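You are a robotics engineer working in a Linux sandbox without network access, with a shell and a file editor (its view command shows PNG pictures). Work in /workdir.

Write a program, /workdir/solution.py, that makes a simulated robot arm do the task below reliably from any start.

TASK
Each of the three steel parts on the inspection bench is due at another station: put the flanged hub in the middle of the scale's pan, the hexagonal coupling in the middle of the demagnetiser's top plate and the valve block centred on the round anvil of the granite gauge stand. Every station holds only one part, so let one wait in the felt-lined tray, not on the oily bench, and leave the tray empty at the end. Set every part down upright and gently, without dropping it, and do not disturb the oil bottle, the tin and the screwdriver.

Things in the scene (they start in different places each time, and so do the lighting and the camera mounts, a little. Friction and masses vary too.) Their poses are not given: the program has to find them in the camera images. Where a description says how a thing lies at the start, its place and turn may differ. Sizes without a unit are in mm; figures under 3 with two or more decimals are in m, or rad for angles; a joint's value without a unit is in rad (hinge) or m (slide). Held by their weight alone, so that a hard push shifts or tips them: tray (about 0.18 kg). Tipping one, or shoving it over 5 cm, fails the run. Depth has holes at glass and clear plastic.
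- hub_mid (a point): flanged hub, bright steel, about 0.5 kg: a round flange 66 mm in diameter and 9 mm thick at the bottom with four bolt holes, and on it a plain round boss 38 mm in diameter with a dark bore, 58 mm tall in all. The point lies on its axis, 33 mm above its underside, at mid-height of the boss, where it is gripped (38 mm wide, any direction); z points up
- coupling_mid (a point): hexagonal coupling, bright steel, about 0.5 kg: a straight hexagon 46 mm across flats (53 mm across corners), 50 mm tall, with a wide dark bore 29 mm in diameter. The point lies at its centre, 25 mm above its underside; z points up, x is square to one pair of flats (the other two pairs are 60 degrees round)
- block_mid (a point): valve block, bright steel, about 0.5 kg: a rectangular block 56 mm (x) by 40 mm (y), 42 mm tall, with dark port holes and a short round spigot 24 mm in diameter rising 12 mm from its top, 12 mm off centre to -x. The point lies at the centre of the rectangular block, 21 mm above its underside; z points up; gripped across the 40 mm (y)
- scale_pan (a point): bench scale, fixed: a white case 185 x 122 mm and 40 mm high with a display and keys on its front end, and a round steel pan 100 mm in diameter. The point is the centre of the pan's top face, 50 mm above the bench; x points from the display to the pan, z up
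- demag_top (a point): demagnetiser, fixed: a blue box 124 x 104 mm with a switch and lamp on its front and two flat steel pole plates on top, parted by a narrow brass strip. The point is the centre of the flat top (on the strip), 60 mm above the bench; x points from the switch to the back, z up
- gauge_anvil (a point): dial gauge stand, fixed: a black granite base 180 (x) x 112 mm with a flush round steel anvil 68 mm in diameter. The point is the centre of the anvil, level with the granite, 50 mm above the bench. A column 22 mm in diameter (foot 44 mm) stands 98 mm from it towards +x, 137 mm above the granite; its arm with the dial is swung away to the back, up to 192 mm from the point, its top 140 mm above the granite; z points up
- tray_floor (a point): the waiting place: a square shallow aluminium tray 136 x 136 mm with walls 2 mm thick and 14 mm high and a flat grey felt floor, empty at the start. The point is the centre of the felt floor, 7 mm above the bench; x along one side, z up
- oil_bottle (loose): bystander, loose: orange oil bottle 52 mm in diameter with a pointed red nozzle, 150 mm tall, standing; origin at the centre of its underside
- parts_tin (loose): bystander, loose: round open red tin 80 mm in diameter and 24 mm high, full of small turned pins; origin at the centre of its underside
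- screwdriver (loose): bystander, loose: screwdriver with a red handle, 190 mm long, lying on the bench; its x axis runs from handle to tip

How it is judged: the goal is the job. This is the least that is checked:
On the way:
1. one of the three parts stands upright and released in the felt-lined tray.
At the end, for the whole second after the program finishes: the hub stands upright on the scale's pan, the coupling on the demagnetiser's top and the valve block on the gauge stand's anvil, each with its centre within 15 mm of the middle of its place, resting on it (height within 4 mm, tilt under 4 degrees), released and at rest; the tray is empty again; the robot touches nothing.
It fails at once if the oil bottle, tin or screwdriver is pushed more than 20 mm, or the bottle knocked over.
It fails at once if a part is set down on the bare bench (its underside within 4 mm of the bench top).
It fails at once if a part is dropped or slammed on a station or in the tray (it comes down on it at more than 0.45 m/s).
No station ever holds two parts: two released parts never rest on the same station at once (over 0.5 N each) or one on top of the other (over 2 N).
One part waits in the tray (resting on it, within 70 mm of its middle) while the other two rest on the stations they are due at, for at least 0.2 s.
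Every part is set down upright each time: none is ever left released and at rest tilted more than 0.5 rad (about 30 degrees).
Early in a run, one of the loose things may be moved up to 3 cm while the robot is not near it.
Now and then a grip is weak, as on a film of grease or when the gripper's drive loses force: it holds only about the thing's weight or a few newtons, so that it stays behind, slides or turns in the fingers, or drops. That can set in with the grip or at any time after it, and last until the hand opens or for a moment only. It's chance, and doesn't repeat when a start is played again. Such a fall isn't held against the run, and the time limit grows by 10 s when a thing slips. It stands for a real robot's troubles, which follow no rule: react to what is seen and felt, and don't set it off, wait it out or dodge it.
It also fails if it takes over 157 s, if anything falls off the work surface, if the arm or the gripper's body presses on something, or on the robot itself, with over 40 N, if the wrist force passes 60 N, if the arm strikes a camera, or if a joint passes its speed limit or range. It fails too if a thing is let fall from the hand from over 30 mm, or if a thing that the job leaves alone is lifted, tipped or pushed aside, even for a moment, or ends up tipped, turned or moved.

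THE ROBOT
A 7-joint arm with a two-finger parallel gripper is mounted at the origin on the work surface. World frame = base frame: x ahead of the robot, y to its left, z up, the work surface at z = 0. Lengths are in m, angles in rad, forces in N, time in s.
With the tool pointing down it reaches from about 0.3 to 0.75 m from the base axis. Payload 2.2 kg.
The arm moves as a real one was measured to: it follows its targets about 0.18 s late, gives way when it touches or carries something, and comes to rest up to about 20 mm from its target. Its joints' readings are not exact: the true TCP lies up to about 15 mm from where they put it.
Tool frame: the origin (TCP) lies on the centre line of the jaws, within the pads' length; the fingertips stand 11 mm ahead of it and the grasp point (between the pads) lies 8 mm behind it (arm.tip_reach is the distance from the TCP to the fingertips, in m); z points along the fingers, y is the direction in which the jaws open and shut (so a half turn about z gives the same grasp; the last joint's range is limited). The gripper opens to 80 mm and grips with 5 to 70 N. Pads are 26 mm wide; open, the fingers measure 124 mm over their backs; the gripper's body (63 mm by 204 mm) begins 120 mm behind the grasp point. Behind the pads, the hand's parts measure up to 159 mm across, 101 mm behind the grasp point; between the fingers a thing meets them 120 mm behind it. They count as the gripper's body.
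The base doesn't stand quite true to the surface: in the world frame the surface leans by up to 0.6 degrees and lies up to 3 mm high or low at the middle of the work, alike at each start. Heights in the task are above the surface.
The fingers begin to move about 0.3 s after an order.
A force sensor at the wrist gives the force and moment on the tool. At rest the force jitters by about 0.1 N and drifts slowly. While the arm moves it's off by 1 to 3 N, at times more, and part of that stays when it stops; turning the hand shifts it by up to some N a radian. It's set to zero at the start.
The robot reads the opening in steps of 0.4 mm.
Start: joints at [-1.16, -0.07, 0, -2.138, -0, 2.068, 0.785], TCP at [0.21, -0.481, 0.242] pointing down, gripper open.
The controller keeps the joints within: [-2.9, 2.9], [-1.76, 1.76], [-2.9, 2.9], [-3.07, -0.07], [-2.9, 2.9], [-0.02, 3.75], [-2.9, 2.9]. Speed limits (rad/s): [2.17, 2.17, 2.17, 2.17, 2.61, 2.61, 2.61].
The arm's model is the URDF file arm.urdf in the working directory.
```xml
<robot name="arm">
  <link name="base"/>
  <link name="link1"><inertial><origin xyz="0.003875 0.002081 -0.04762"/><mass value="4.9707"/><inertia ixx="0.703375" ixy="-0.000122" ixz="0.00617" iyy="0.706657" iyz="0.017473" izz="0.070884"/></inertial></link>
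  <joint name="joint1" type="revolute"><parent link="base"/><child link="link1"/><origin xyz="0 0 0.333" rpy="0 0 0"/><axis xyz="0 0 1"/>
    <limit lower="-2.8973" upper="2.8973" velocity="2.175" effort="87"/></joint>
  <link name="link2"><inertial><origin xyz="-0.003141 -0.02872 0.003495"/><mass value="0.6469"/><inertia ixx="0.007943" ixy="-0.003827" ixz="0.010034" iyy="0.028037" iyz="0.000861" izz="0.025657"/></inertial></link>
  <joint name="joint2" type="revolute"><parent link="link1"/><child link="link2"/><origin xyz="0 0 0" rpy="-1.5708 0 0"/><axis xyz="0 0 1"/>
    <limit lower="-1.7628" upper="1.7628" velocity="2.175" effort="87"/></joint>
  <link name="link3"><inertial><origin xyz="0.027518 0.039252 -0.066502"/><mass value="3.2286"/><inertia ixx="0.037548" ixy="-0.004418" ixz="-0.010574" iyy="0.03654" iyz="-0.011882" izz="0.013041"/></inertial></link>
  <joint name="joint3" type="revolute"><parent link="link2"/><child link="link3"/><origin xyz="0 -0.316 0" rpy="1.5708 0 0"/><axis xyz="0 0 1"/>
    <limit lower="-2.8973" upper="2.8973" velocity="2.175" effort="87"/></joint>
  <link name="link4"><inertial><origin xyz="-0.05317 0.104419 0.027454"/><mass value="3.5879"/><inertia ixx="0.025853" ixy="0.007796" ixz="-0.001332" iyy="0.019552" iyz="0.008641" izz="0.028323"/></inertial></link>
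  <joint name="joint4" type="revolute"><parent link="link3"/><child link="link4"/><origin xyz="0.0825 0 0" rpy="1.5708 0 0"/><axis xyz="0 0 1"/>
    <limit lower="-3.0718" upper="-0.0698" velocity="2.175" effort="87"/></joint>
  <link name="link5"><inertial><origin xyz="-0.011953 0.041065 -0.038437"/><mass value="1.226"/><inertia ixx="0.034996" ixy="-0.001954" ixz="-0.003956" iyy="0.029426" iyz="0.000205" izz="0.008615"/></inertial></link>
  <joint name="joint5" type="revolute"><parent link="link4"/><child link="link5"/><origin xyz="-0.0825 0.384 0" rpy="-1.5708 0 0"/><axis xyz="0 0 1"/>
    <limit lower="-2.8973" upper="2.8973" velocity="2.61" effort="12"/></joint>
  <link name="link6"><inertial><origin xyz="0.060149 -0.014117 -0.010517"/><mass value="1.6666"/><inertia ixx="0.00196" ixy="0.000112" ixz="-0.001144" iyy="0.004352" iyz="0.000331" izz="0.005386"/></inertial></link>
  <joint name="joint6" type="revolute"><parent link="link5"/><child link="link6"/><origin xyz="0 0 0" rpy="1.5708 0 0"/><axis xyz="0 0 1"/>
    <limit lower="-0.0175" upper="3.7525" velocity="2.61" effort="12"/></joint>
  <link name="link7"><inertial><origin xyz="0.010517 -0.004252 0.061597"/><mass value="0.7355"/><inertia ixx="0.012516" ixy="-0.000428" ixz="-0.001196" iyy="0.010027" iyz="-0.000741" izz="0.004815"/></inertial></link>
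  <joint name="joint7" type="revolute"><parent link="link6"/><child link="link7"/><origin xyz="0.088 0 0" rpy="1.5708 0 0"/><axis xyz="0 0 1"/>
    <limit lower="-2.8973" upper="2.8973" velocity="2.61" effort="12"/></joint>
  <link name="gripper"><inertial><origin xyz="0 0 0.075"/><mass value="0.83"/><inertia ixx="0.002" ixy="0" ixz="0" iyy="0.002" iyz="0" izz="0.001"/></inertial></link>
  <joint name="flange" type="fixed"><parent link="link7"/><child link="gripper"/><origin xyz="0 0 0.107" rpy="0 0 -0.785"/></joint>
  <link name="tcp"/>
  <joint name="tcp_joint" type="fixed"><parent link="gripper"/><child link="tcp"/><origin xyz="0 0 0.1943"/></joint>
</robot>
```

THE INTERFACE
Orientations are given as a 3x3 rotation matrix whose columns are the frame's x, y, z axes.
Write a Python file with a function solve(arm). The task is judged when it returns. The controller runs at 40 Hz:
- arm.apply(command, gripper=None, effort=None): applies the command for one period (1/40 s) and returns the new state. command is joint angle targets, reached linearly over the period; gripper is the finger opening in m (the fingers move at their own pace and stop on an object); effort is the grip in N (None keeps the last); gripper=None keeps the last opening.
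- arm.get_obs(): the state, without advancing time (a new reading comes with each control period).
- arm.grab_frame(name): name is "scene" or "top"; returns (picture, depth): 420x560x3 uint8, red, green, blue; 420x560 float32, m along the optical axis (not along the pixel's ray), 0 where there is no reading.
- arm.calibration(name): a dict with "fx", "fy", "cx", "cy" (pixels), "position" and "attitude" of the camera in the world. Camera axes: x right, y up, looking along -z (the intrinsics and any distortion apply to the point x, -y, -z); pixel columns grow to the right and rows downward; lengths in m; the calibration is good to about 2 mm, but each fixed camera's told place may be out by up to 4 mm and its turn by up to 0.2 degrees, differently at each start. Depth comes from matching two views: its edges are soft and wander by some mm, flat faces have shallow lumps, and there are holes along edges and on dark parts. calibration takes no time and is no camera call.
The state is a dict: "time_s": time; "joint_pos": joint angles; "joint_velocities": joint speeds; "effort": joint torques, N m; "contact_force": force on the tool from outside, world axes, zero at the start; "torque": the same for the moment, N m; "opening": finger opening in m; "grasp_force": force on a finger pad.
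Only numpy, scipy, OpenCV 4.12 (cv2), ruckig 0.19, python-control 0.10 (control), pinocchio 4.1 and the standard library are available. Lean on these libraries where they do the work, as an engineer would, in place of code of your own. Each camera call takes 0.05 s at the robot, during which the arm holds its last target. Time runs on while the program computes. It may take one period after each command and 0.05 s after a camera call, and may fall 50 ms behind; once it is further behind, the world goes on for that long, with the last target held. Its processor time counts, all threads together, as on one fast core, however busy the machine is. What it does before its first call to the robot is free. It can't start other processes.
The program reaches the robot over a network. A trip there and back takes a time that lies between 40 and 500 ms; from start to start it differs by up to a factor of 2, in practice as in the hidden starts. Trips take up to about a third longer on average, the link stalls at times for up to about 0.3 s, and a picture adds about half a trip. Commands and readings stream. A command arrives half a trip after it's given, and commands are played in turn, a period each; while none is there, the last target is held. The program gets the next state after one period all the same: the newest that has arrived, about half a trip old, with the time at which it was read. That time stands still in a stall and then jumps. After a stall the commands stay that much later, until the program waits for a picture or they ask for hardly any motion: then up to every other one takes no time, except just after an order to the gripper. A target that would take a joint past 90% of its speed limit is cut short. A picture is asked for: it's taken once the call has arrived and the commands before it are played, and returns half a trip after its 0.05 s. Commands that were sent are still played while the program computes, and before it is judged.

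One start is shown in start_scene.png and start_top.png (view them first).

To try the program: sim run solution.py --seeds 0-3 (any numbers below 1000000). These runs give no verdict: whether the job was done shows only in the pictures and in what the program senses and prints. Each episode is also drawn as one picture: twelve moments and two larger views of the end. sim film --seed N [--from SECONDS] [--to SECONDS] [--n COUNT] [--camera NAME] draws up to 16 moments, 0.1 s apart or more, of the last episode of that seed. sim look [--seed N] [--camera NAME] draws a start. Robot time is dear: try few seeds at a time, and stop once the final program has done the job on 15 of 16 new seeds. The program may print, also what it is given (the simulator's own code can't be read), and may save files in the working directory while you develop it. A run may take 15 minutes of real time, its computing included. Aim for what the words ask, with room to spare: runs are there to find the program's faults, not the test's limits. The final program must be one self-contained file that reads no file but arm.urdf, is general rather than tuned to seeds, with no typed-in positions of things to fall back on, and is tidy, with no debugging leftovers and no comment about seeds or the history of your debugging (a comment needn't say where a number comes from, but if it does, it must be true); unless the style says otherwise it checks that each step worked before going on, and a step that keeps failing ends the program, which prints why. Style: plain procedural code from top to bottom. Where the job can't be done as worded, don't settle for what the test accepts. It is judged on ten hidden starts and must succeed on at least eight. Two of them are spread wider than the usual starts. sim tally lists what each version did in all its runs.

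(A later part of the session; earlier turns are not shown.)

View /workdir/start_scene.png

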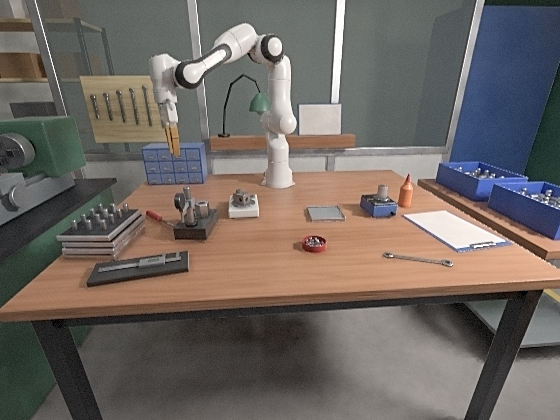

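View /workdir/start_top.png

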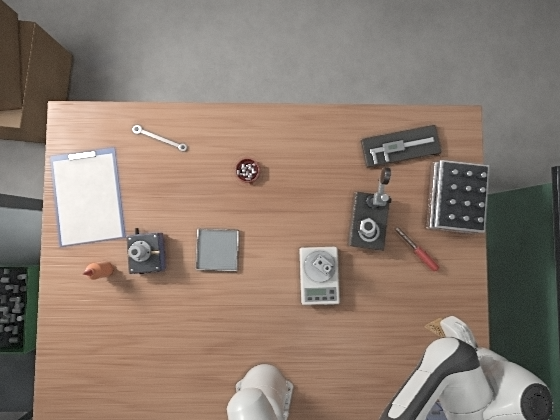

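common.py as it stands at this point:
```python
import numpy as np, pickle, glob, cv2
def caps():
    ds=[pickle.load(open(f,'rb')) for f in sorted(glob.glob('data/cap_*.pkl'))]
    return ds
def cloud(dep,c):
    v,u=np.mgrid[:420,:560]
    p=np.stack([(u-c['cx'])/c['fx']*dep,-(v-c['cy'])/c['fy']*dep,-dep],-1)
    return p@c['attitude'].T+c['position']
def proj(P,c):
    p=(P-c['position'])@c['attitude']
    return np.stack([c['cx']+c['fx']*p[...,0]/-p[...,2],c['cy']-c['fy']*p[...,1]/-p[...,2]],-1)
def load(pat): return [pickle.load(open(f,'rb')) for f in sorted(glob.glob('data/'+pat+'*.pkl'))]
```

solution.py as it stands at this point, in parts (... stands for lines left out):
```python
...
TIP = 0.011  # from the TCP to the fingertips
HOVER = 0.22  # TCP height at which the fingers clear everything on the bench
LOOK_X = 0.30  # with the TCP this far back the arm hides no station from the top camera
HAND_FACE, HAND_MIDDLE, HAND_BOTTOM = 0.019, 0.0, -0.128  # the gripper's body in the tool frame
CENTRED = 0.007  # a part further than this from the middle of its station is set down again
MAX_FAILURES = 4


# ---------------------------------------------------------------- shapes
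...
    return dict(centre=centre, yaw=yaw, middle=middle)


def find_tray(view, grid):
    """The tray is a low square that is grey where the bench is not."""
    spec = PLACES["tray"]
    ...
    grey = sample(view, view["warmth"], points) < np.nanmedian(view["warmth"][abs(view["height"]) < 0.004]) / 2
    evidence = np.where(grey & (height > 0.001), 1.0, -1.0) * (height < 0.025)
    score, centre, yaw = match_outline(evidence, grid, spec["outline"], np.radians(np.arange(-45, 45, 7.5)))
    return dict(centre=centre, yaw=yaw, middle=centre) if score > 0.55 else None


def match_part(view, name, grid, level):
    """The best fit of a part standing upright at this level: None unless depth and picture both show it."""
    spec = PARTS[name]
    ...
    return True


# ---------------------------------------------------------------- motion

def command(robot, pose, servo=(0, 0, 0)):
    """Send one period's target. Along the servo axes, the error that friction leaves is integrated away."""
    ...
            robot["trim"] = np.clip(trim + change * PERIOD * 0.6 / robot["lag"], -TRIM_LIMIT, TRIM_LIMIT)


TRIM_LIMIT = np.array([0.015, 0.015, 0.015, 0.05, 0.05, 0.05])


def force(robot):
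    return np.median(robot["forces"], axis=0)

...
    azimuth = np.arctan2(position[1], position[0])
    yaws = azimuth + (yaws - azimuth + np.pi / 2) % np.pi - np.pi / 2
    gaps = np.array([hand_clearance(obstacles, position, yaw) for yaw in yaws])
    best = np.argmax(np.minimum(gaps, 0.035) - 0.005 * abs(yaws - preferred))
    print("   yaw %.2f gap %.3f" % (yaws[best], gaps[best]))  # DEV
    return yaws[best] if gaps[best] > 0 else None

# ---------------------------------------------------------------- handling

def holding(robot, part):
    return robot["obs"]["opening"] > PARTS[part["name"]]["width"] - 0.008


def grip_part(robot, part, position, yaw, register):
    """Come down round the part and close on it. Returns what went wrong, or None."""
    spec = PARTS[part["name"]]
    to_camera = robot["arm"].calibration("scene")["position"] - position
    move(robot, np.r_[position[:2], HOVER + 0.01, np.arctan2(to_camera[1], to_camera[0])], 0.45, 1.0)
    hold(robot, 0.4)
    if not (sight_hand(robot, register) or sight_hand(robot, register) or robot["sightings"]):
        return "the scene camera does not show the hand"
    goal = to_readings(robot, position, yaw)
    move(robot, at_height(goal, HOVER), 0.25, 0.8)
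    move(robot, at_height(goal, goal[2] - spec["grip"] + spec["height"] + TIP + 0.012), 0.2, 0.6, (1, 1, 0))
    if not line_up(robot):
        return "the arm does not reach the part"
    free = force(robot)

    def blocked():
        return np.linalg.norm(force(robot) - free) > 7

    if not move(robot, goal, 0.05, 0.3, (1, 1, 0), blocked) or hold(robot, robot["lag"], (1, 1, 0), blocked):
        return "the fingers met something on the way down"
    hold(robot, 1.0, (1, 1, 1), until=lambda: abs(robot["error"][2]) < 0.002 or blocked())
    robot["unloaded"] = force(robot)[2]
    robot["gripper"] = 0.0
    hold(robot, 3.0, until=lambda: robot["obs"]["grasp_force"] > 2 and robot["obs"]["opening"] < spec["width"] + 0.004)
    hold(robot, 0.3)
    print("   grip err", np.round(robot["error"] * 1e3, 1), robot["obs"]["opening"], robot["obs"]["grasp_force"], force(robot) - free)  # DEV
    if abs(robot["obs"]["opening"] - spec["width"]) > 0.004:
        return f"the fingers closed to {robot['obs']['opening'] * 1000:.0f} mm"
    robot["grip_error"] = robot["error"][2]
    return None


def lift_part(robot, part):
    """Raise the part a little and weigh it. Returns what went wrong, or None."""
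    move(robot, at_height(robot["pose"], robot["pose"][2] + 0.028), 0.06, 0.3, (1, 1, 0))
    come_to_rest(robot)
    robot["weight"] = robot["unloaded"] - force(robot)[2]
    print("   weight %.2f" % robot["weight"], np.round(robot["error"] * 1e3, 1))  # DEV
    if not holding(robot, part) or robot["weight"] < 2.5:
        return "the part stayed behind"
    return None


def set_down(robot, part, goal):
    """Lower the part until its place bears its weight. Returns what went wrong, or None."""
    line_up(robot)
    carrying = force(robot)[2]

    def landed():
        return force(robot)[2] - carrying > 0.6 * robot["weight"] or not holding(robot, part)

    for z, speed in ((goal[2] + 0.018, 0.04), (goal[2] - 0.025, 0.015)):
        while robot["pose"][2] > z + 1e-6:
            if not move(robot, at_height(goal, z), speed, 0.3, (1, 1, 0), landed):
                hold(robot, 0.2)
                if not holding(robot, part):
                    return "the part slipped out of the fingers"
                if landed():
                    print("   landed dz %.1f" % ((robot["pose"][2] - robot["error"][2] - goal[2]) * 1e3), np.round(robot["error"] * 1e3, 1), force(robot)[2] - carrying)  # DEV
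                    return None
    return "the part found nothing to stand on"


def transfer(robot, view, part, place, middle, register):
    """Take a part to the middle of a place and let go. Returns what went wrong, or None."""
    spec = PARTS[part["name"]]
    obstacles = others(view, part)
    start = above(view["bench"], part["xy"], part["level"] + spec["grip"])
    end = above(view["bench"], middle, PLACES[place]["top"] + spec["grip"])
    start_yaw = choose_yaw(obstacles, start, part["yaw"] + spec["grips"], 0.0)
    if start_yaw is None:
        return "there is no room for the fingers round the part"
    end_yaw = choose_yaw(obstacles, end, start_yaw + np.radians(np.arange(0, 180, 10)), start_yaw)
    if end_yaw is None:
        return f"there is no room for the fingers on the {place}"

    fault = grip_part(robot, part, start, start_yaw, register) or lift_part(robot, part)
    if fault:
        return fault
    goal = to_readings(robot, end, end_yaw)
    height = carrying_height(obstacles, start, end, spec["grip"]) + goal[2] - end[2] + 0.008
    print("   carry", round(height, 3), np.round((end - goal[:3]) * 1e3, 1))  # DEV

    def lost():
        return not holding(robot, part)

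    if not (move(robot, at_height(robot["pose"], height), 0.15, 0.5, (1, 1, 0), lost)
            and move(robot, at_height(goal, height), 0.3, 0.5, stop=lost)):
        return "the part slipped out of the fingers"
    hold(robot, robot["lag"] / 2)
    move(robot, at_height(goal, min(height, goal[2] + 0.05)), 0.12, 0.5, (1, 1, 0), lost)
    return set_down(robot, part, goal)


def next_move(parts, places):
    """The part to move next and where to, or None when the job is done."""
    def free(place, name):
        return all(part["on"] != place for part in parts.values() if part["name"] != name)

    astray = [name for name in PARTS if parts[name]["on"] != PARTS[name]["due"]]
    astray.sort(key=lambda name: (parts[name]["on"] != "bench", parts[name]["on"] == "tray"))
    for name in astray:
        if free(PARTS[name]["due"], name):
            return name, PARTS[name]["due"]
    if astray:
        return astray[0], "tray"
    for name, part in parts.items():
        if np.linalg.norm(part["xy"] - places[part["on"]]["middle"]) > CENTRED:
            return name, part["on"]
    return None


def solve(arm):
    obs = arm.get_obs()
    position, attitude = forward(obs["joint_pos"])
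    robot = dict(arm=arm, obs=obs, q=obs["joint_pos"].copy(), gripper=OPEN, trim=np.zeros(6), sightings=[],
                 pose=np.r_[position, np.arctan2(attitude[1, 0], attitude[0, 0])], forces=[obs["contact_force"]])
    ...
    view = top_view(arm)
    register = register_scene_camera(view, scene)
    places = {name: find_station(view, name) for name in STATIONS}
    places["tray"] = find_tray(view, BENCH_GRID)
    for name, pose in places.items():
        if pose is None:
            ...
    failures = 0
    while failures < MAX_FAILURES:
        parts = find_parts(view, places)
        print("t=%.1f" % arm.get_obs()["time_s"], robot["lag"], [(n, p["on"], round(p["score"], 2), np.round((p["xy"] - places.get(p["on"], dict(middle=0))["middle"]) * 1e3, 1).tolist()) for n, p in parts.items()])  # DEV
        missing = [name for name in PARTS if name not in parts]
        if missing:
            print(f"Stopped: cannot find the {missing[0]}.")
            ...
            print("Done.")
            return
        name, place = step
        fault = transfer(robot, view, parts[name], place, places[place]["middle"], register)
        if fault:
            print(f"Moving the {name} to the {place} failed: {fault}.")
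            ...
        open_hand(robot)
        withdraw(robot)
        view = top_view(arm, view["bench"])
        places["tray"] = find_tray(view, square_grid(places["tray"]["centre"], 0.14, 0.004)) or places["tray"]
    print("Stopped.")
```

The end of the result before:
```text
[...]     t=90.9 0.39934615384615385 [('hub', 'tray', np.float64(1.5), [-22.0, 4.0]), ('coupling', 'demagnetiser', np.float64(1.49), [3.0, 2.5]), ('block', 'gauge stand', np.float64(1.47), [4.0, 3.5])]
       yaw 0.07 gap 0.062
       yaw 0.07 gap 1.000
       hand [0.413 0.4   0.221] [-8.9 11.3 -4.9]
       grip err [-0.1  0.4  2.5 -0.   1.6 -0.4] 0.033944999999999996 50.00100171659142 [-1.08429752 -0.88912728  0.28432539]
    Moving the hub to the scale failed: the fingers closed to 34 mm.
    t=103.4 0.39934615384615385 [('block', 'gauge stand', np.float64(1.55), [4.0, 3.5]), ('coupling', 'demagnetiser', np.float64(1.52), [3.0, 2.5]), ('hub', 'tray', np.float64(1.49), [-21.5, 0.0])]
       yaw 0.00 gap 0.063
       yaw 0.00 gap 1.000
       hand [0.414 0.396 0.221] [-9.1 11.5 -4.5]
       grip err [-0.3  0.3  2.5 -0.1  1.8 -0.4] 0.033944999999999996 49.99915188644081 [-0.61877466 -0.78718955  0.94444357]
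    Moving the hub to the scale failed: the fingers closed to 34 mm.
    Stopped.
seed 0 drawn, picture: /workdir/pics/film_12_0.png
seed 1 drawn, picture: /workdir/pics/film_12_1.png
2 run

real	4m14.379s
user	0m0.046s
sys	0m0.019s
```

```bash
cd /workdir; cat > v6.py <<'E'
from common import *
from solution import forward
import sys
import matplotlib; matplotlib.use('Agg'); import matplotlib.pyplot as plt
d=pickle.load(open(sys.argv[1],'rb'))
L=d['log']; t=np.array([o['time_s'] for q,g,o in L]); pc=np.array([forward(q)[0] for q,g,o in L]); pm=np.array([forward(o['joint_pos'])[0] for q,g,o in L])
f,a=plt.subplots(5,1,figsize=(19,13),sharex=True)
a[0].plot(t,pc[:,2],t,pm[:,2]);a[0].plot(t,np.r_[0,np.linalg.norm(np.diff(pm[:,:2],axis=0),axis=1)*40].clip(0,.3),'k',lw=.5)
a[1].plot(t,[o['contact_force'] for q,g,o in L])
a[2].plot(t,[o['torque'] for q,g,o in L]);a[2].set_ylim(-.5,.5)
a[3].plot(t,[o['opening'] for q,g,o in L]);a[4].plot(t,[o['grasp_force'] for q,g,o in L])
for b in a:b.grid()
if len(sys.argv)>2:a[0].set_xlim(float(sys.argv[2]),float(sys.argv[3]))
plt.tight_layout();plt.savefig('b.png',dpi=90)
T=[f[0][110:340,60:500,::-1] for n,f,o,i in d['shots'] if n=='top'][::2]
while len(T)%3:T.append(T[0]*0)
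cv2.imwrite('a.png',cv2.resize(np.vstack([np.hstack(T[i:i+3]) for i in range(0,len(T),3)]),None,fx=1.45,fy=1.45))
E
python v6.py data/run_1799217409407205.pkl
```

View /workdir/a.png

View /workdir/b.png

View /workdir/pics/film_12_1.png

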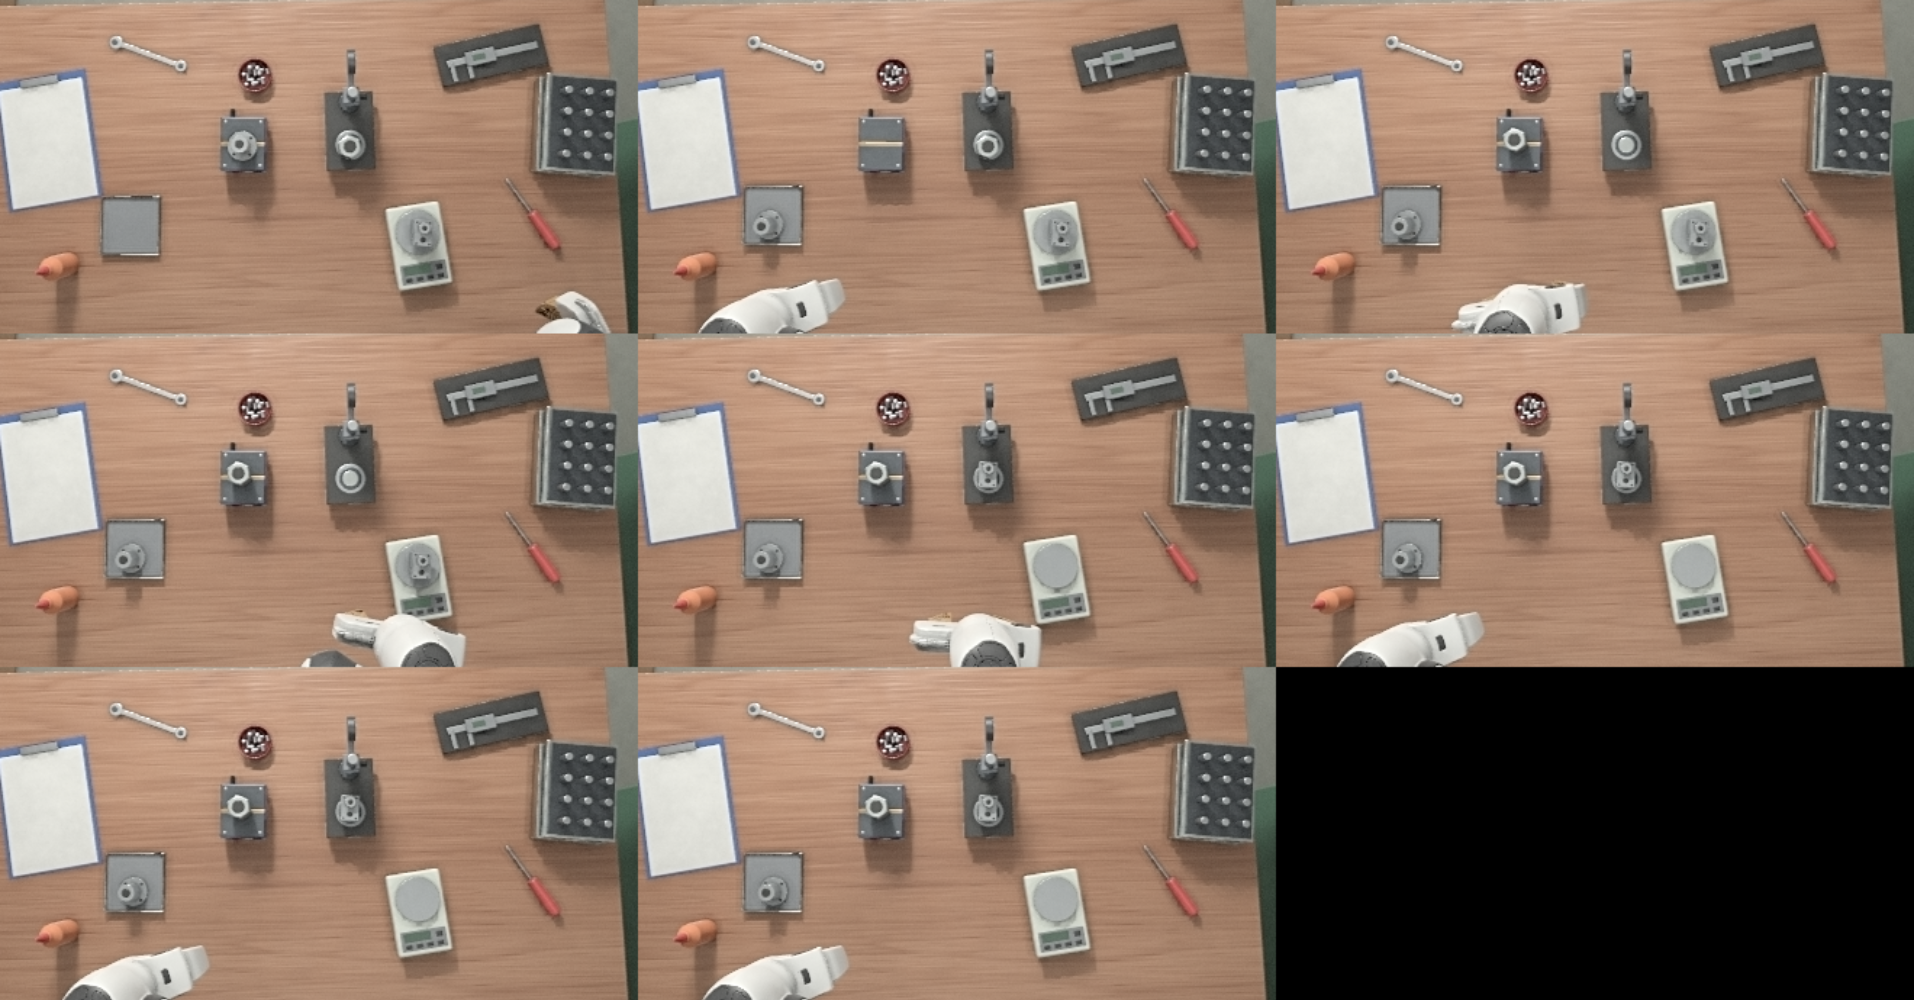

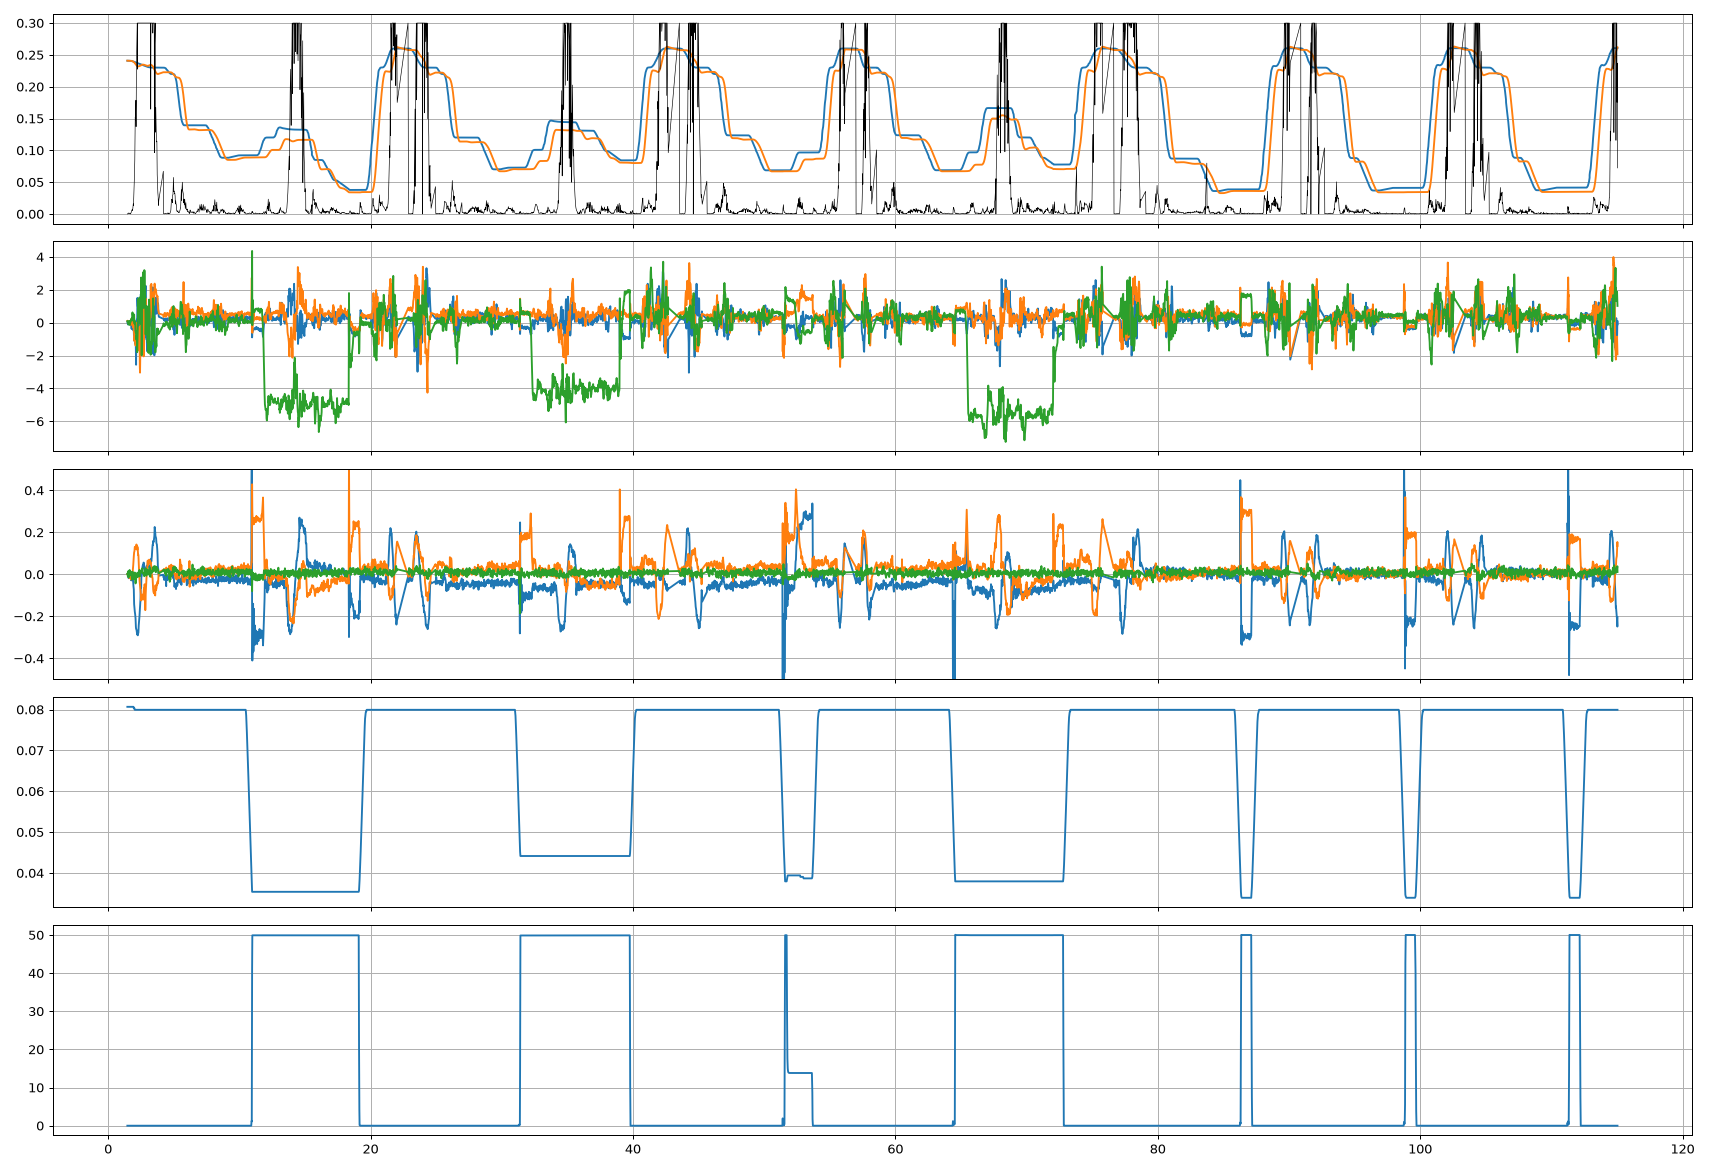

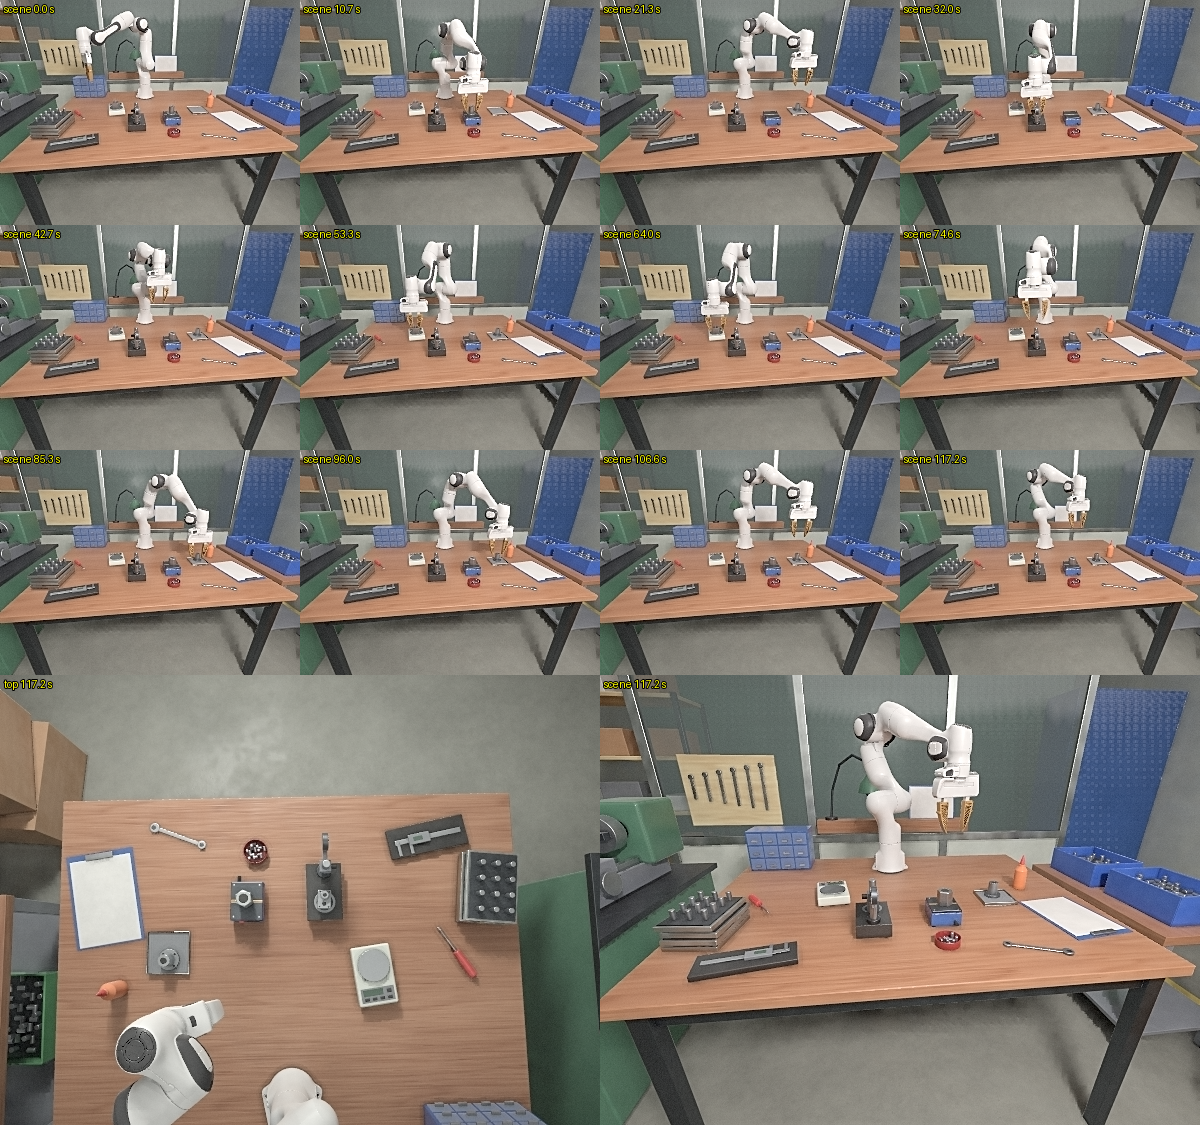

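```bash
cd /workdir; python - <<'E'
s=open('solution.py').read()
def rep(a,b):
    global s
    assert s.count(a)==1,a
    s=s.replace(a,b)
rep("0.019, 0.0, -0.128","0.019, 0.003, -0.128")
rep('''TRIM_LIMIT = np.array([0.015, 0.015, 0.015, 0.05, 0.05, 0.05])


''','')
rep('''CENTRED =''','''TRIM_LIMIT = np.array([0.015, 0.015, 0.015, 0.05, 0.05, 0.05])  # most that feedback adds to a target
CENTRED =''')
rep("np.minimum(gaps, 0.035) - 0.005","np.minimum(gaps, 0.05) - 0.006")
rep('''def find_tray(view, grid):''','''def find_tray(view, grid, least_score):''')
rep("if score > 0.55 else","if score > least_score else")
rep('find_tray(view, BENCH_GRID)','find_tray(view, BENCH_GRID, 0.6)')
rep('''def match_part(''','''def follow_tray(view, places):
    """The tray is loose: update its pose, if enough of it is in sight."""
    places["tray"] = find_tray(view, square_grid(places["tray"]["centre"], 0.14, 0.004), 0.4) or places["tray"]


def match_part(''')
rep('''        places["tray"] = find_tray(view, square_grid(places["tray"]["centre"], 0.14, 0.004)) or places["tray"]
''','''        follow_tray(view, places)
''')
rep('''# ---------------------------------------------------------------- motion
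''','''def sight_released_part(robot, parts):
    """The jaws centre a part between them, so where it was left shows where the hand really was."""
    name, q = robot.pop("released", (None, None))
    if name not in parts:
        return
    position, attitude = forward(q)
    jaws = np.r_[attitude[:2, 1], 0]
    error = jaws[:2] @ (parts[name]["xy"] - position[:2])
    expected = jaws @ (position - to_readings(robot, position, robot["pose"][3])[:3])
    print("   released: jaws", jaws[:2].round(2), "resid %.1f" % ((error - expected) * 1e3))  # DEV
    if abs(error - expected) < 0.012:
        robot["sightings"].append(([jaws @ error_basis(q) / 0.0015], [error / 0.0015]))


# ---------------------------------------------------------------- motion
''')
rep('''        missing = [''','''        sight_released_part(robot, parts)
        missing = [''')
a=s.index('def holding('); b=s.index('def next_move')
s=s[:a]+'''def holding(robot, part):
    return robot["obs"]["opening"] > PARTS[part["name"]]["width"] - 0.009


def gripping_firmly(robot):
    return robot["obs"]["grasp_force"] > 0.7 * GRIP_FORCE


def reach_round(robot, part, position, yaw, register):
    """Bring the open fingers down round the part. Returns what went wrong, or None."""
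    spec = PARTS[part["name"]]
    to_camera = robot["arm"].calibration("scene")["position"] - position
    move(robot, np.r_[position[:2], HOVER + 0.01, np.arctan2(to_camera[1], to_camera[0])], 0.45, 1.0)
    hold(robot, 0.4)
    if not (sight_hand(robot, register) or sight_hand(robot, register) or robot["sightings"]):
        return "the scene camera does not show the hand"
    goal = to_readings(robot, position, yaw)
    move(robot, at_height(goal, HOVER), 0.25, 0.8)
    move(robot, at_height(goal, goal[2] - spec["grip"] + spec["height"] + TIP + 0.015), 0.2, 0.6, (1, 1, 0))
    if not line_up(robot):
        return "the arm does not reach the part"
    free = force(robot)

    def blocked():
        return np.linalg.norm(force(robot) - free) > 6

    if not move(robot, goal, 0.05, 0.3, (1, 1, 0), blocked) or hold(robot, robot["lag"], (1, 1, 0), blocked):
        return "the fingers met something on the way down"
    hold(robot, 0.6, (1, 1, 1), until=lambda: abs(robot["error"][2]) < 0.003 or blocked())
    return None


def pick_up(robot, part):
    """Close on the part, raise it a little and weigh it. Returns what went wrong, or None."""
    width = PARTS[part["name"]]["width"]
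    grip_pose, unloaded = robot["pose"], force(robot)[2]
    robot["gripper"] = 0.0
    hold(robot, 2.5, until=lambda: gripping_firmly(robot))
    hold(robot, 0.15)
    print("   grip err", np.round(robot["error"] * 1e3, 1), round(robot["obs"]["opening"], 4), round(robot["obs"]["grasp_force"]))  # DEV
    if not -0.007 < robot["obs"]["opening"] - width < 0.003:
        return f"the fingers closed to {robot['obs']['opening'] * 1000:.0f} mm"
    if not gripping_firmly(robot):
        return "the grip is weak"
    move(robot, at_height(grip_pose, grip_pose[2] + 0.028), 0.06, 0.3, (1, 1, 0))
    come_to_rest(robot)
    robot["weight"] = unloaded - force(robot)[2]
    print("   weight %.2f" % robot["weight"], np.round(robot["error"] * 1e3, 1))  # DEV
    if not holding(robot, part):
        return "the part slipped out of the fingers"
    if robot["weight"] < 2.8 or not gripping_firmly(robot):
        set_down(robot, part, grip_pose)
        return "the grip did not hold the part"
    return None


def set_down(robot, part, goal):
    """Lower the part until the hand presses it lightly on its place. Returns what went wrong, or None."""
    pressing = force(robot)[2] + robot["weight"] + 1.0

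    def landed():
        return force(robot)[2] > pressing or not holding(robot, part)

    for z, speed in ((goal[2] + 0.012, 0.04), (goal[2] - 0.03, 0.018)):
        while robot["pose"][2] > z + 1e-6:
            if not move(robot, at_height(goal, z), speed, 0.3, (1, 1, 0), landed):
                hold(robot, 0.15)
                if not holding(robot, part):
                    return "the part slipped out of the fingers"
                if landed():
                    print("   landed dz %.1f" % ((robot["pose"][2] - robot["error"][2] - goal[2]) * 1e3), np.round(robot["error"] * 1e3, 1), (force(robot)[2] - pressing).round(1), round(robot["obs"]["grasp_force"]))  # DEV
                    return None
    hold(robot, robot["lag"], until=landed)
    return None if landed() else "the part found nothing to stand on"


def carry(robot, part, goal, height):
    """Take the part over at this height to just above the goal. Returns what went wrong, or None."""
    def lost():
        return not holding(robot, part)

    if (move(robot, at_height(robot["pose"], height), 0.15, 0.5, (1, 1, 0), lost)
            and move(robot, at_height(goal, height), 0.3, 0.5, stop=lost)
            and not hold(robot, robot["lag"] / 2, until=lost)
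            and move(robot, at_height(goal, min(height, goal[2] + 0.04)), 0.12, 0.5, (1, 1, 0), lost)):
        line_up(robot)
    return "the part slipped out of the fingers" if lost() else None


def transfer(robot, view, part, places, place, register):
    """Take a part to the middle of a place and stand it there. Returns what went wrong, or None."""
    spec = PARTS[part["name"]]
    obstacles = others(view, part)
    start = above(view["bench"], part["xy"], part["level"] + spec["grip"])
    start_yaw = choose_yaw(obstacles, start, part["yaw"] + spec["grips"], PREF)
    if start_yaw is None:
        return "there is no room for the fingers round the part"
    fault = reach_round(robot, part, start, start_yaw, register)
    if fault:
        return fault
    if place == "tray":
        print("   tray", places["tray"]["middle"], end=" ")  # DEV
        follow_tray(top_view(robot["arm"], view["bench"]), places)
        print(places["tray"]["middle"])  # DEV
    end = above(view["bench"], places[place]["middle"], PLACES[place]["top"] + spec["grip"])
    end_yaw = choose_yaw(obstacles, end, start_yaw + np.radians(np.arange(0, 180, 10)), start_yaw)
    if end_yaw is None:
        return f"there is no room for the fingers on the {place}"
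    goal = to_readings(robot, end, end_yaw)
    height = carrying_height(obstacles, start, end, spec["grip"]) + goal[2] - end[2] + 0.008
    print("   carry", round(height, 3), np.round((end - goal[:3]) * 1e3, 1))  # DEV

    fault = pick_up(robot, part) or carry(robot, part, goal, height) or set_down(robot, part, goal)
    if not fault:
        robot["released"] = part["name"], robot["obs"]["joint_pos"]
    return fault


'''+s[b:]
rep('transfer(robot, view, parts[name], place, places[place]["middle"], register)','transfer(robot, view, parts[name], places, place, register)')
rep('MAX_FAILURES = 4','MAX_FAILURES = 4\nPREF = 1.3  # DEV')
rep('''[(n, p["on"], round(p["score"], 2),''','''[(n, p["on"][:5], round(float(p["score"]), 2),''')
rep('''robot["lag"], [(n''','''round(robot["lag"], 2), [(n''')
open('solution.py','w').write(s)
E
cat solution.py wrap.py > dev.py; time sim run dev.py --seeds 2-5
```

```text
seed 2: ran (99.64 s, 1.35 s of it while the program computed)
  peaks (forces smoothed over 0.04 s; joint_speed as a share of its limit): {'wrist_N': 7.32, 'joint_speed': 0.7}
  printed:
    data/run_1799217809629934.pkl
    t=1.2 0.34 [('coupling', 'gauge', 1.56, [1.0, -20.0]), ('block', 'scale', 1.54, [0.5, 5.0]), ('hub', 'demag', 1.47, [-3.0, -6.0])]
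       yaw 1.29 gap 0.116
       hand [0.544 0.098 0.223] [1.3 8.  2.5]
       tray [ 0.51 -0.26] [ 0.526 -0.248]
       yaw 1.12 gap 0.076
       carry 0.173 [4.9 6.3 2.3]
       grip err [-0.9  0.4  1.8 -0.   1.8  0.6] 0.0354 50
       weight 4.84 [-0.2  0.5 19.  -0.4  3.7  0.4]
       landed dz -1.7 [ 2.2 -0.6 -5.2  5.1  5.2 -1.1] 1.3 50
    t=23.6 0.34 [('coupling', 'gauge', 1.59, [1.0, -20.0]), ('block', 'scale', 1.55, [0.0, 5.0]), ('hub', 'tray', 1.53, [0.5, 3.5])]
       released: jaws [ 0.9  -0.44] resid 1.1
       yaw 0.30 gap 0.048
       hand [0.584 0.277 0.223] [ 0.7  7.4 -3.5]
       yaw 0.30 gap 0.072
       carry 0.173 [ 2.1  7.1 -0.5]
       grip err [ 0.1  0.6  2.9  1.3 -0.2 -0.3] 0.0442 50
       weight 4.64 [-1.8 -0.3 14.9 -3.4  9.9 -0.2]
       landed dz -3.7 [-5.1 -0.6 -4.1  0.4  6.5 -0.5] 3.0 50
    t=44.2 0.34 [('hub', 'tray', 1.57, [0.5, 3.5]), ('coupling', 'demag', 1.57, [7.0, 0.0]), ('block', 'scale', 1.56, [0.5, 5.0])]
       released: jaws [ 0.29 -0.96] resid 1.1
       yaw 0.58 gap 0.074
       hand [ 0.525 -0.061  0.222] [1.5 4.7 3.3]
       yaw 0.05 gap 0.050
       carry 0.175 [-0.1  7.2  0.4]
       grip err [-0.3  0.7  1.6  0.7  0.   0.4] 0.0383 50
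       weight 5.37 [-0.3  0.7 18.6  1.1  3.7  0.3]
       landed dz -0.2 [-3.3 -1.5  0.5 -2.4  6.9 -0.4] 1.9 50
    t=62.6 0.34 [('block', 'gauge', 1.64, [3.5, -2.0]), ('hub', 'tray', 1.55, [0.5, 3.5]), ('coupling', 'demag', 1.55, [7.0, 0.0])]
       released: jaws [ 0.05 -1.  ] resid 3.5
       yaw 1.01 gap 0.063
       hand [ 0.526 -0.244  0.222] [3.8 4.4 2.8]
       yaw 1.01 gap 0.122
       carry 0.123 [2.9 4.6 1.1]
       grip err [-0.6  0.9  1.9  2.8  2.2 -0.3] 0.0354 50
       weight 5.19 [-1.   1.1 18.3  3.6  4.1 -0.3]
       landed dz -2.4 [ 0.5 -0.1 -3.6  1.6  9.9 -0.2] 1.8 50
    t=81.3 0.34 [('block', 'gauge', 1.63, [3.5, -2.0]), ('coupling', 'demag', 1.59, [7.0, 0.0]), ('hub', 'scale', 1.52, [1.0, -3.0])]
       released: jaws [ 0.85 -0.53] resid 2.9
       yaw 1.34 gap 0.140
       hand [0.556 0.102 0.221] [1.4 7.4 2.8]
       yaw 1.34 gap 0.138
       carry 0.126 [2.4 5.2 1.3]
       grip err [-0.8  0.4  2.   0.2  1.4  0.4] 0.0445 50
       weight 4.09 [-0.9  0.3 17.4 -0.7  6.4  0.3]
       landed dz -2.1 [-0.   0.1 -3.  -1.1  8.3 -2.8] 1.6 50
    t=98.2 0.34 [('block', 'gauge', 1.63, [3.5, -2.0]), ('coupling', 'demag', 1.6, [-3.5, 1.0]), ('hub', 'scale', 1.49, [1.5, -3.5])]
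       released: jaws [ 0.97 -0.22] resid -3.7
    Done.
seed 3: ran (98.81 s, 1.17 s of it while the program computed)
  peaks (forces smoothed over 0.04 s; joint_speed as a share of its limit): {'wrist_N': 6.57, 'joint_speed': 0.71}
  printed:
    data/run_1799217809622846.pkl
    t=1.2 0.33 [('coupling', 'gauge', 1.6, [18.0, 13.0]), ('hub', 'demag', 1.49, [2.5, -5.0]), ('block', 'scale', 1.48, [-7.5, -4.5])]
       yaw 1.29 gap 1.000
       hand [0.53  0.001 0.224] [-1.2  4.7  1.7]
       tray [ 0.58 -0.3 ] [ 0.6   -0.304]
       yaw 0.94 gap 0.096
       carry 0.13 [1.1 4.7 1.7]
       grip err [-0.   0.5  1.7  0.2  8.8  0.6] 0.0343 50
       weight 4.85 [-1.7  0.5 19.3  0.1  1.1  0.4]
       landed dz -0.2 [ 3.9 -1.4 -2.2  2.9 -1.  -1.2] 1.4 50
    t=23.9 0.33 [('coupling', 'gauge', 1.6, [18.0, 13.0]), ('hub', 'tray', 1.58, [-5.0, 10.0]), ('block', 'scale', 1.48, [-7.5, -4.5])]
       released: jaws [ 0.81 -0.59] resid 16.4
       yaw 0.49 gap 0.021
       hand [0.407 0.297 0.222] [-1.8  7.4 -5.4]
       yaw 0.49 gap 1.000
       carry 0.236 [-0.6  5.6 -1.7]
       grip err [ 0.   0.5  1.8  0.1 -0.9  0.8] 0.0434 50
       weight 5.10 [-0.3  0.3 18.9 -2.6  2.9  0.6]
       landed dz -1.9 [-1.   0.3 -3.2  0.6  7.7  0.3] 1.9 50
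    t=43.6 0.33 [('hub', 'tray', 1.6, [-5.0, 10.0]), ('coupling', 'demag', 1.56, [4.0, 1.0]), ('block', 'scale', 1.49, [-7.5, -4.5])]
       released: jaws [ 0.47 -0.88] resid 0.2
       yaw -0.54 gap 1.000
       hand [ 0.397 -0.188  0.223] [ 1.7  0.1 -4.1]
       yaw -0.19 gap 0.051
       carry 0.157 [-2.3  5.7 -2.5]
       grip err [ 0.3  0.2  0.8 -1.3 -1.5  1.4] 0.0376 50
       weight 5.02 [ 0.4  0.1 16.8  0.5  2.7  1.4]
       landed dz 0.5 [-2.9 -2.1 -1.6 -4.6  5.6  0.5] 3.0 50
    t=61.9 0.33 [('hub', 'tray', 1.59, [-5.0, 10.0]), ('block', 'gauge', 1.56, [3.5, -6.0]), ('coupling', 'demag', 1.55, [4.0, 1.0])]
       released: jaws [-0.19 -0.98] resid 7.8
       yaw 0.94 gap 1.000
       hand [ 0.61  -0.31   0.224] [ 2.4  2.7 -2. ]
       yaw 0.94 gap 1.000
       carry 0.122 [-0.1  2.5 -1.8]
       grip err [-0.5  1.2  1.5  5.3  5.9 -0.3] 0.0343 50
       weight 2.01 [-3.4  1.9 11.9  4.7  6.  -1. ]
       landed dz 15.4 [-2.9  1.6 -3.4  4.   4.7 -1.1] 1.3 22
    Moving the hub to the scale failed: the grip did not hold the part.
    t=77.3 0.33 [('coupling', 'demag', 1.6, [4.0, 1.0]), ('hub', 'tray', 1.58, [-4.5, 10.0]), ('block', 'gauge', 1.58, [3.5, -6.0])]
       yaw 0.94 gap 1.000
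       hand [ 0.611 -0.309  0.224] [ 3.2  2.9 -2.2]
       yaw 0.94 gap 1.000
       carry 0.123 [ 0.2  2.3 -1.7]
       grip err [ 2.7 -0.6  3.   3.   3.4  0.1] 0.0343 50
       weight 4.20 [-3.6  2.6 19.8  4.7  6.9  0. ]
       landed dz -4.7 [-1.7  0.4 -4.   2.6  6.6 -0.3] 2.0 50
    t=97.4 0.33 [('coupling', 'demag', 1.59, [4.0, 1.0]), ('block', 'gauge', 1.58, [3.5, -6.0]), ('hub', 'scale', 1.42, [-1.0, 2.5])]
       released: jaws [ 0.81 -0.59] resid -3.9
    Done.
seed 4: ran (117.75 s, 1.51 s of it while the program computed)
  peaks (forces smoothed over 0.04 s; joint_speed as a share of its limit): {'wrist_N': 6.98, 'joint_speed': 0.72}
  printed:
    data/run_1799217809620527.pkl
    t=1.3 0.34 [('block', 'scale', 1.58, [1.0, 6.0]), ('coupling', 'gauge', 1.57, [-3.5, 18.0]), ('hub', 'demag', 1.53, [-5.0, 1.0])]
       yaw 1.33 gap 1.000
       hand [0.511 0.166 0.222] [-1.4  7.4 -1. ]
       tray [ 0.47 -0.14] [ 0.486 -0.148]
       yaw 1.15 gap 1.000
       carry 0.13 [ 1.4  6.7 -0.8]
       grip err [-0.7  0.5  1.7 -0.6  2.4  0.8] 0.0354 50
       weight 3.69 [-0.2  0.7 16.6 -1.7  5.9  0.6]
       landed dz -2.5 [ 0.6  0.3 -4.4  4.1  8.3 -0.6] 1.3 50
    t=23.7 0.34 [('coupling', 'gauge', 1.59, [-3.5, 18.0]), ('block', 'scale', 1.56, [1.0, 6.0]), ('hub', 'tray', 1.51, [-5.5, 5.0])]
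       released: jaws [ 0.91 -0.41] resid 11.2
       yaw -0.02 gap 0.056
       hand [0.592 0.351 0.223] [-2.5  6.4 -7.8]
       yaw -0.02 gap 1.000
       carry 0.145 [ 2.5  5.9 -4.1]
       grip err [ 0.   0.6  3.4  0.9  1.3 -0.4] 0.0434 50
       weight 4.45 [-2.  -0.6 14.7 -3.8  9.5 -0.3]
       landed dz -3.1 [-6.  -1.3 -4.7 -1.6  9.7 -0.1] 2.6 50
    t=43.8 0.34 [('coupling', 'demag', 1.64, [3.0, -1.5]), ('block', 'scale', 1.57, [1.0, 6.0]), ('hub', 'tray', 1.5, [-5.5, 5.0])]
       released: jaws [-0.02 -1.  ] resid 2.9
       yaw -1.82 gap 0.095
       hand [ 0.477 -0.407  0.223] [ 4.7  2.8 -3.8]
       yaw -0.07 gap 0.052
       carry 0.173 [-0.4  6.1 -4.1]
       grip err [-0.3  0.9  2.6  2.4  0.5 -0.2] 0.038 50
       weight 1.33 [-1.6  2.1 10.6  9.9  9.3 -0.2]
       landed dz 15.9 [-1.1  1.7 -3.9  8.4  7.5 -0.1] 0.2 16
    Moving the block to the gauge stand failed: the grip did not hold the part.
    t=59.1 0.34 [('coupling', 'demag', 1.63, [3.0, -1.5]), ('block', 'scale', 1.57, [-11.5, 8.0]), ('hub', 'tray', 1.44, [-5.5, 5.0])]
       yaw -1.80 gap 0.096
       hand [ 0.468 -0.405  0.221] [ 5.2  0.1 -2. ]
       yaw -0.23 gap 0.050
       carry 0.175 [-0.1  6.  -3.7]
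       grip err [-0.3  0.9  2.5  2.3  0.7  0.1] 0.038 50
       weight 4.28 [-0.8  1.3 17.6  5.9  4.9  0.1]
       landed dz -0.6 [-3.8 -1.8 -1.8 -2.2  5.3  1.3] 2.7 50
    t=80.7 0.34 [('coupling', 'demag', 1.65, [3.0, -1.5]), ('block', 'gauge', 1.58, [1.0, -3.5]), ('hub', 'tray', 1.49, [-5.0, 4.5])]
       released: jaws [-0.23 -0.97] resid 5.8
       yaw 1.22 gap 1.000
       hand [ 0.494 -0.15   0.223] [ 2.  -0.1 -0.8]
       yaw 0.70 gap 0.070
       carry 0.124 [ 6.2 -0.8 -3.4]
       grip err [-0.4  0.5  1.5  1.7  2.  -0.2] 0.0343 50
       weight 4.14 [-1.3  0.8 15.1  2.8  6.1 -0.2]
       landed dz 0.1 [-3.   2.9 -3.9  1.7 -1.4 -1. ] 1.2 50
    t=99.7 0.34 [('coupling', 'demag', 1.64, [3.0, -1.5]), ('hub', 'scale', 1.63, [-7.5, 5.5]), ('block', 'gauge', 1.58, [0.5, -3.5])]
       released: jaws [ 0.64 -0.77] resid -13.2
       yaw 0.68 gap 0.079
       hand [ 0.47  -0.405  0.224] [ 4.8  1.  -4.6]
       yaw 0.68 gap 0.070
       carry 0.122 [ 5.9 -0.6 -3.7]
       grip err [-0.4  1.   2.3  2.4  1.1  0.1] 0.0343 50
       weight 3.84 [-0.8  1.4 16.1  6.7  6.   0.1]
       landed dz -1.9 [-3.6  3.1 -4.6 -0.2 -2.1 -2.1] 0.8 50
    t=116.3 0.34 [('coupling', 'demag', 1.64, [3.0, -1.5]), ('block', 'gauge', 1.59, [1.0, -3.5]), ('hub', 'scale', 1.54, [5.0, -3.5])]
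       released: jaws [ 0.63 -0.78] resid 1.2
    Done.
seed 5: ran (111.23 s, 1.12 s of it while the program computed)
  peaks (forces smoothed over 0.04 s; joint_speed as a share of its limit): {'wrist_N': 7.12, 'joint_speed': 0.69}
  printed:
    data/run_1799217809625328.pkl
    t=1.3 0.37 [('coupling', 'gauge', 1.67, [22.0, -10.0]), ('block', 'scale', 1.46, [-2.0, 7.0]), ('hub', 'demag', 1.46, [1.0, -9.0])]
       yaw 1.12 gap 0.089
       hand [ 0.578 -0.212  0.224] [-3.1  1.8 -2.4]
       tray [0.445 0.2  ] [0.417 0.212]
       yaw 1.12 gap 0.057
       carry 0.134 [-3.7 -0.2 -1.8]
       grip err [-0.5  0.7  0.5  3.   6.7  0.3] 0.0354 50
       weight 3.96 [-4.1  2.  14.3  2.8  6.1  0.2]
       landed dz -2.2 [-2.  -1.  -0.5 -2.4  4.3  0.3] 0.6 50
    t=24.6 0.37 [('coupling', 'gauge', 1.67, [22.0, -10.0]), ('hub', 'tray', 1.57, [-3.5, 2.0]), ('block', 'scale', 1.44, [-2.5, 7.0])]
       released: jaws [ 0.9  -0.44] resid -3.7
       yaw 0.35 gap 0.029
       hand [ 0.542 -0.377  0.224] [-2.3  6.7 -5.7]
       yaw 0.35 gap 0.079
       carry 0.221 [-4.4  4.6 -3.8]
       grip err [ 0.   0.8  0.1  5.8  5.  -0.3] 0.0442 50
       weight 4.19 [-3.9  3.5 16.   6.1  5.4 -0.3]
       landed dz -0.6 [-4.9  2.1 -6.7  3.8  7.4  0.4] 2.8 50
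    t=46.8 0.37 [('coupling', 'demag', 1.58, [3.0, 1.0]), ('hub', 'tray', 1.54, [-3.5, -2.0]), ('block', 'scale', 1.48, [-2.5, 7.0])]
       released: jaws [ 0.34 -0.94] resid -3.6
       yaw 2.15 gap 0.028
       hand [0.401 0.385 0.222] [-4.3  7.6 -6.9]
       yaw 0.23 gap 0.051
       carry 0.155 [-3.1  6.8 -5. ]
       grip err [-0.5  0.3  2.4 -1.8  2.7  0.5] 0.038 50
       weight 5.97 [ 0.3  0.9 20.7 -1.6  2.4  0.3]
       landed dz -0.7 [-5.6  4.3  0.5  8.9  7.  -2. ] 1.4 50
    t=69.2 0.37 [('block', 'gauge', 1.6, [9.0, -1.5]), ('coupling', 'demag', 1.56, [3.0, 1.0]), ('hub', 'tray', 1.56, [-3.5, -2.0])]
       released: jaws [ 0.23 -0.97] resid -2.0
       yaw 1.38 gap 0.081
       hand [0.409 0.208 0.223] [-2.9  9.9 -2.6]
       yaw 1.38 gap 0.080
       carry 0.123 [-4.5  6.7 -4.3]
       grip err [ 0.2  0.8  1.3 -0.5  0.7  1.1] 0.0354 50
       weight 3.79 [-0.6  0.3 15.4 -2.5  4.8  0.8]
       landed dz -0.6 [-3.1 -2.5 -4.1  0.5 -0.8  0.6] 1.8 50
    t=88.9 0.37 [('block', 'gauge', 1.62, [9.5, -1.5]), ('coupling', 'demag', 1.56, [3.0, 1.0]), ('hub', 'scale', 1.42, [2.0, 4.0])]
       released: jaws [ 0.98 -0.19] resid -1.4
       yaw 0.23 gap 0.044
       hand [ 0.529 -0.368  0.223] [-1.9  5.6 -5.7]
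       yaw 0.23 gap 0.052
       carry 0.183 [-3.1  7.4 -5.1]
       grip err [ 0.3  0.7  0.6  4.9  3.8 -0.1] 0.038 50
       weight 5.57 [-3.2  3.3 18.8  4.9  3.9  0. ]
       landed dz -0.6 [-4.5  3.7 -5.4  5.9  5.9 -0.2] 2.5 50
    t=109.8 0.37 [('coupling', 'demag', 1.6, [3.0, 1.0]), ('block', 'gauge', 1.59, [4.5, -2.5]), ('hub', 'scale', 1.38, [1.5, 4.0])]
       released: jaws [ 0.23 -0.97] resid -1.2
    Done.
seed 2 drawn, picture: /workdir/pics/film_16_2.png
seed 3 drawn, picture: /workdir/pics/film_16_3.png
seed 4 drawn, picture: /workdir/pics/film_16_4.png
seed 5 drawn, picture: /workdir/pics/film_16_5.png
4 run

real	5m10.615s
user	0m0.061s
sys	0m0.045s
```

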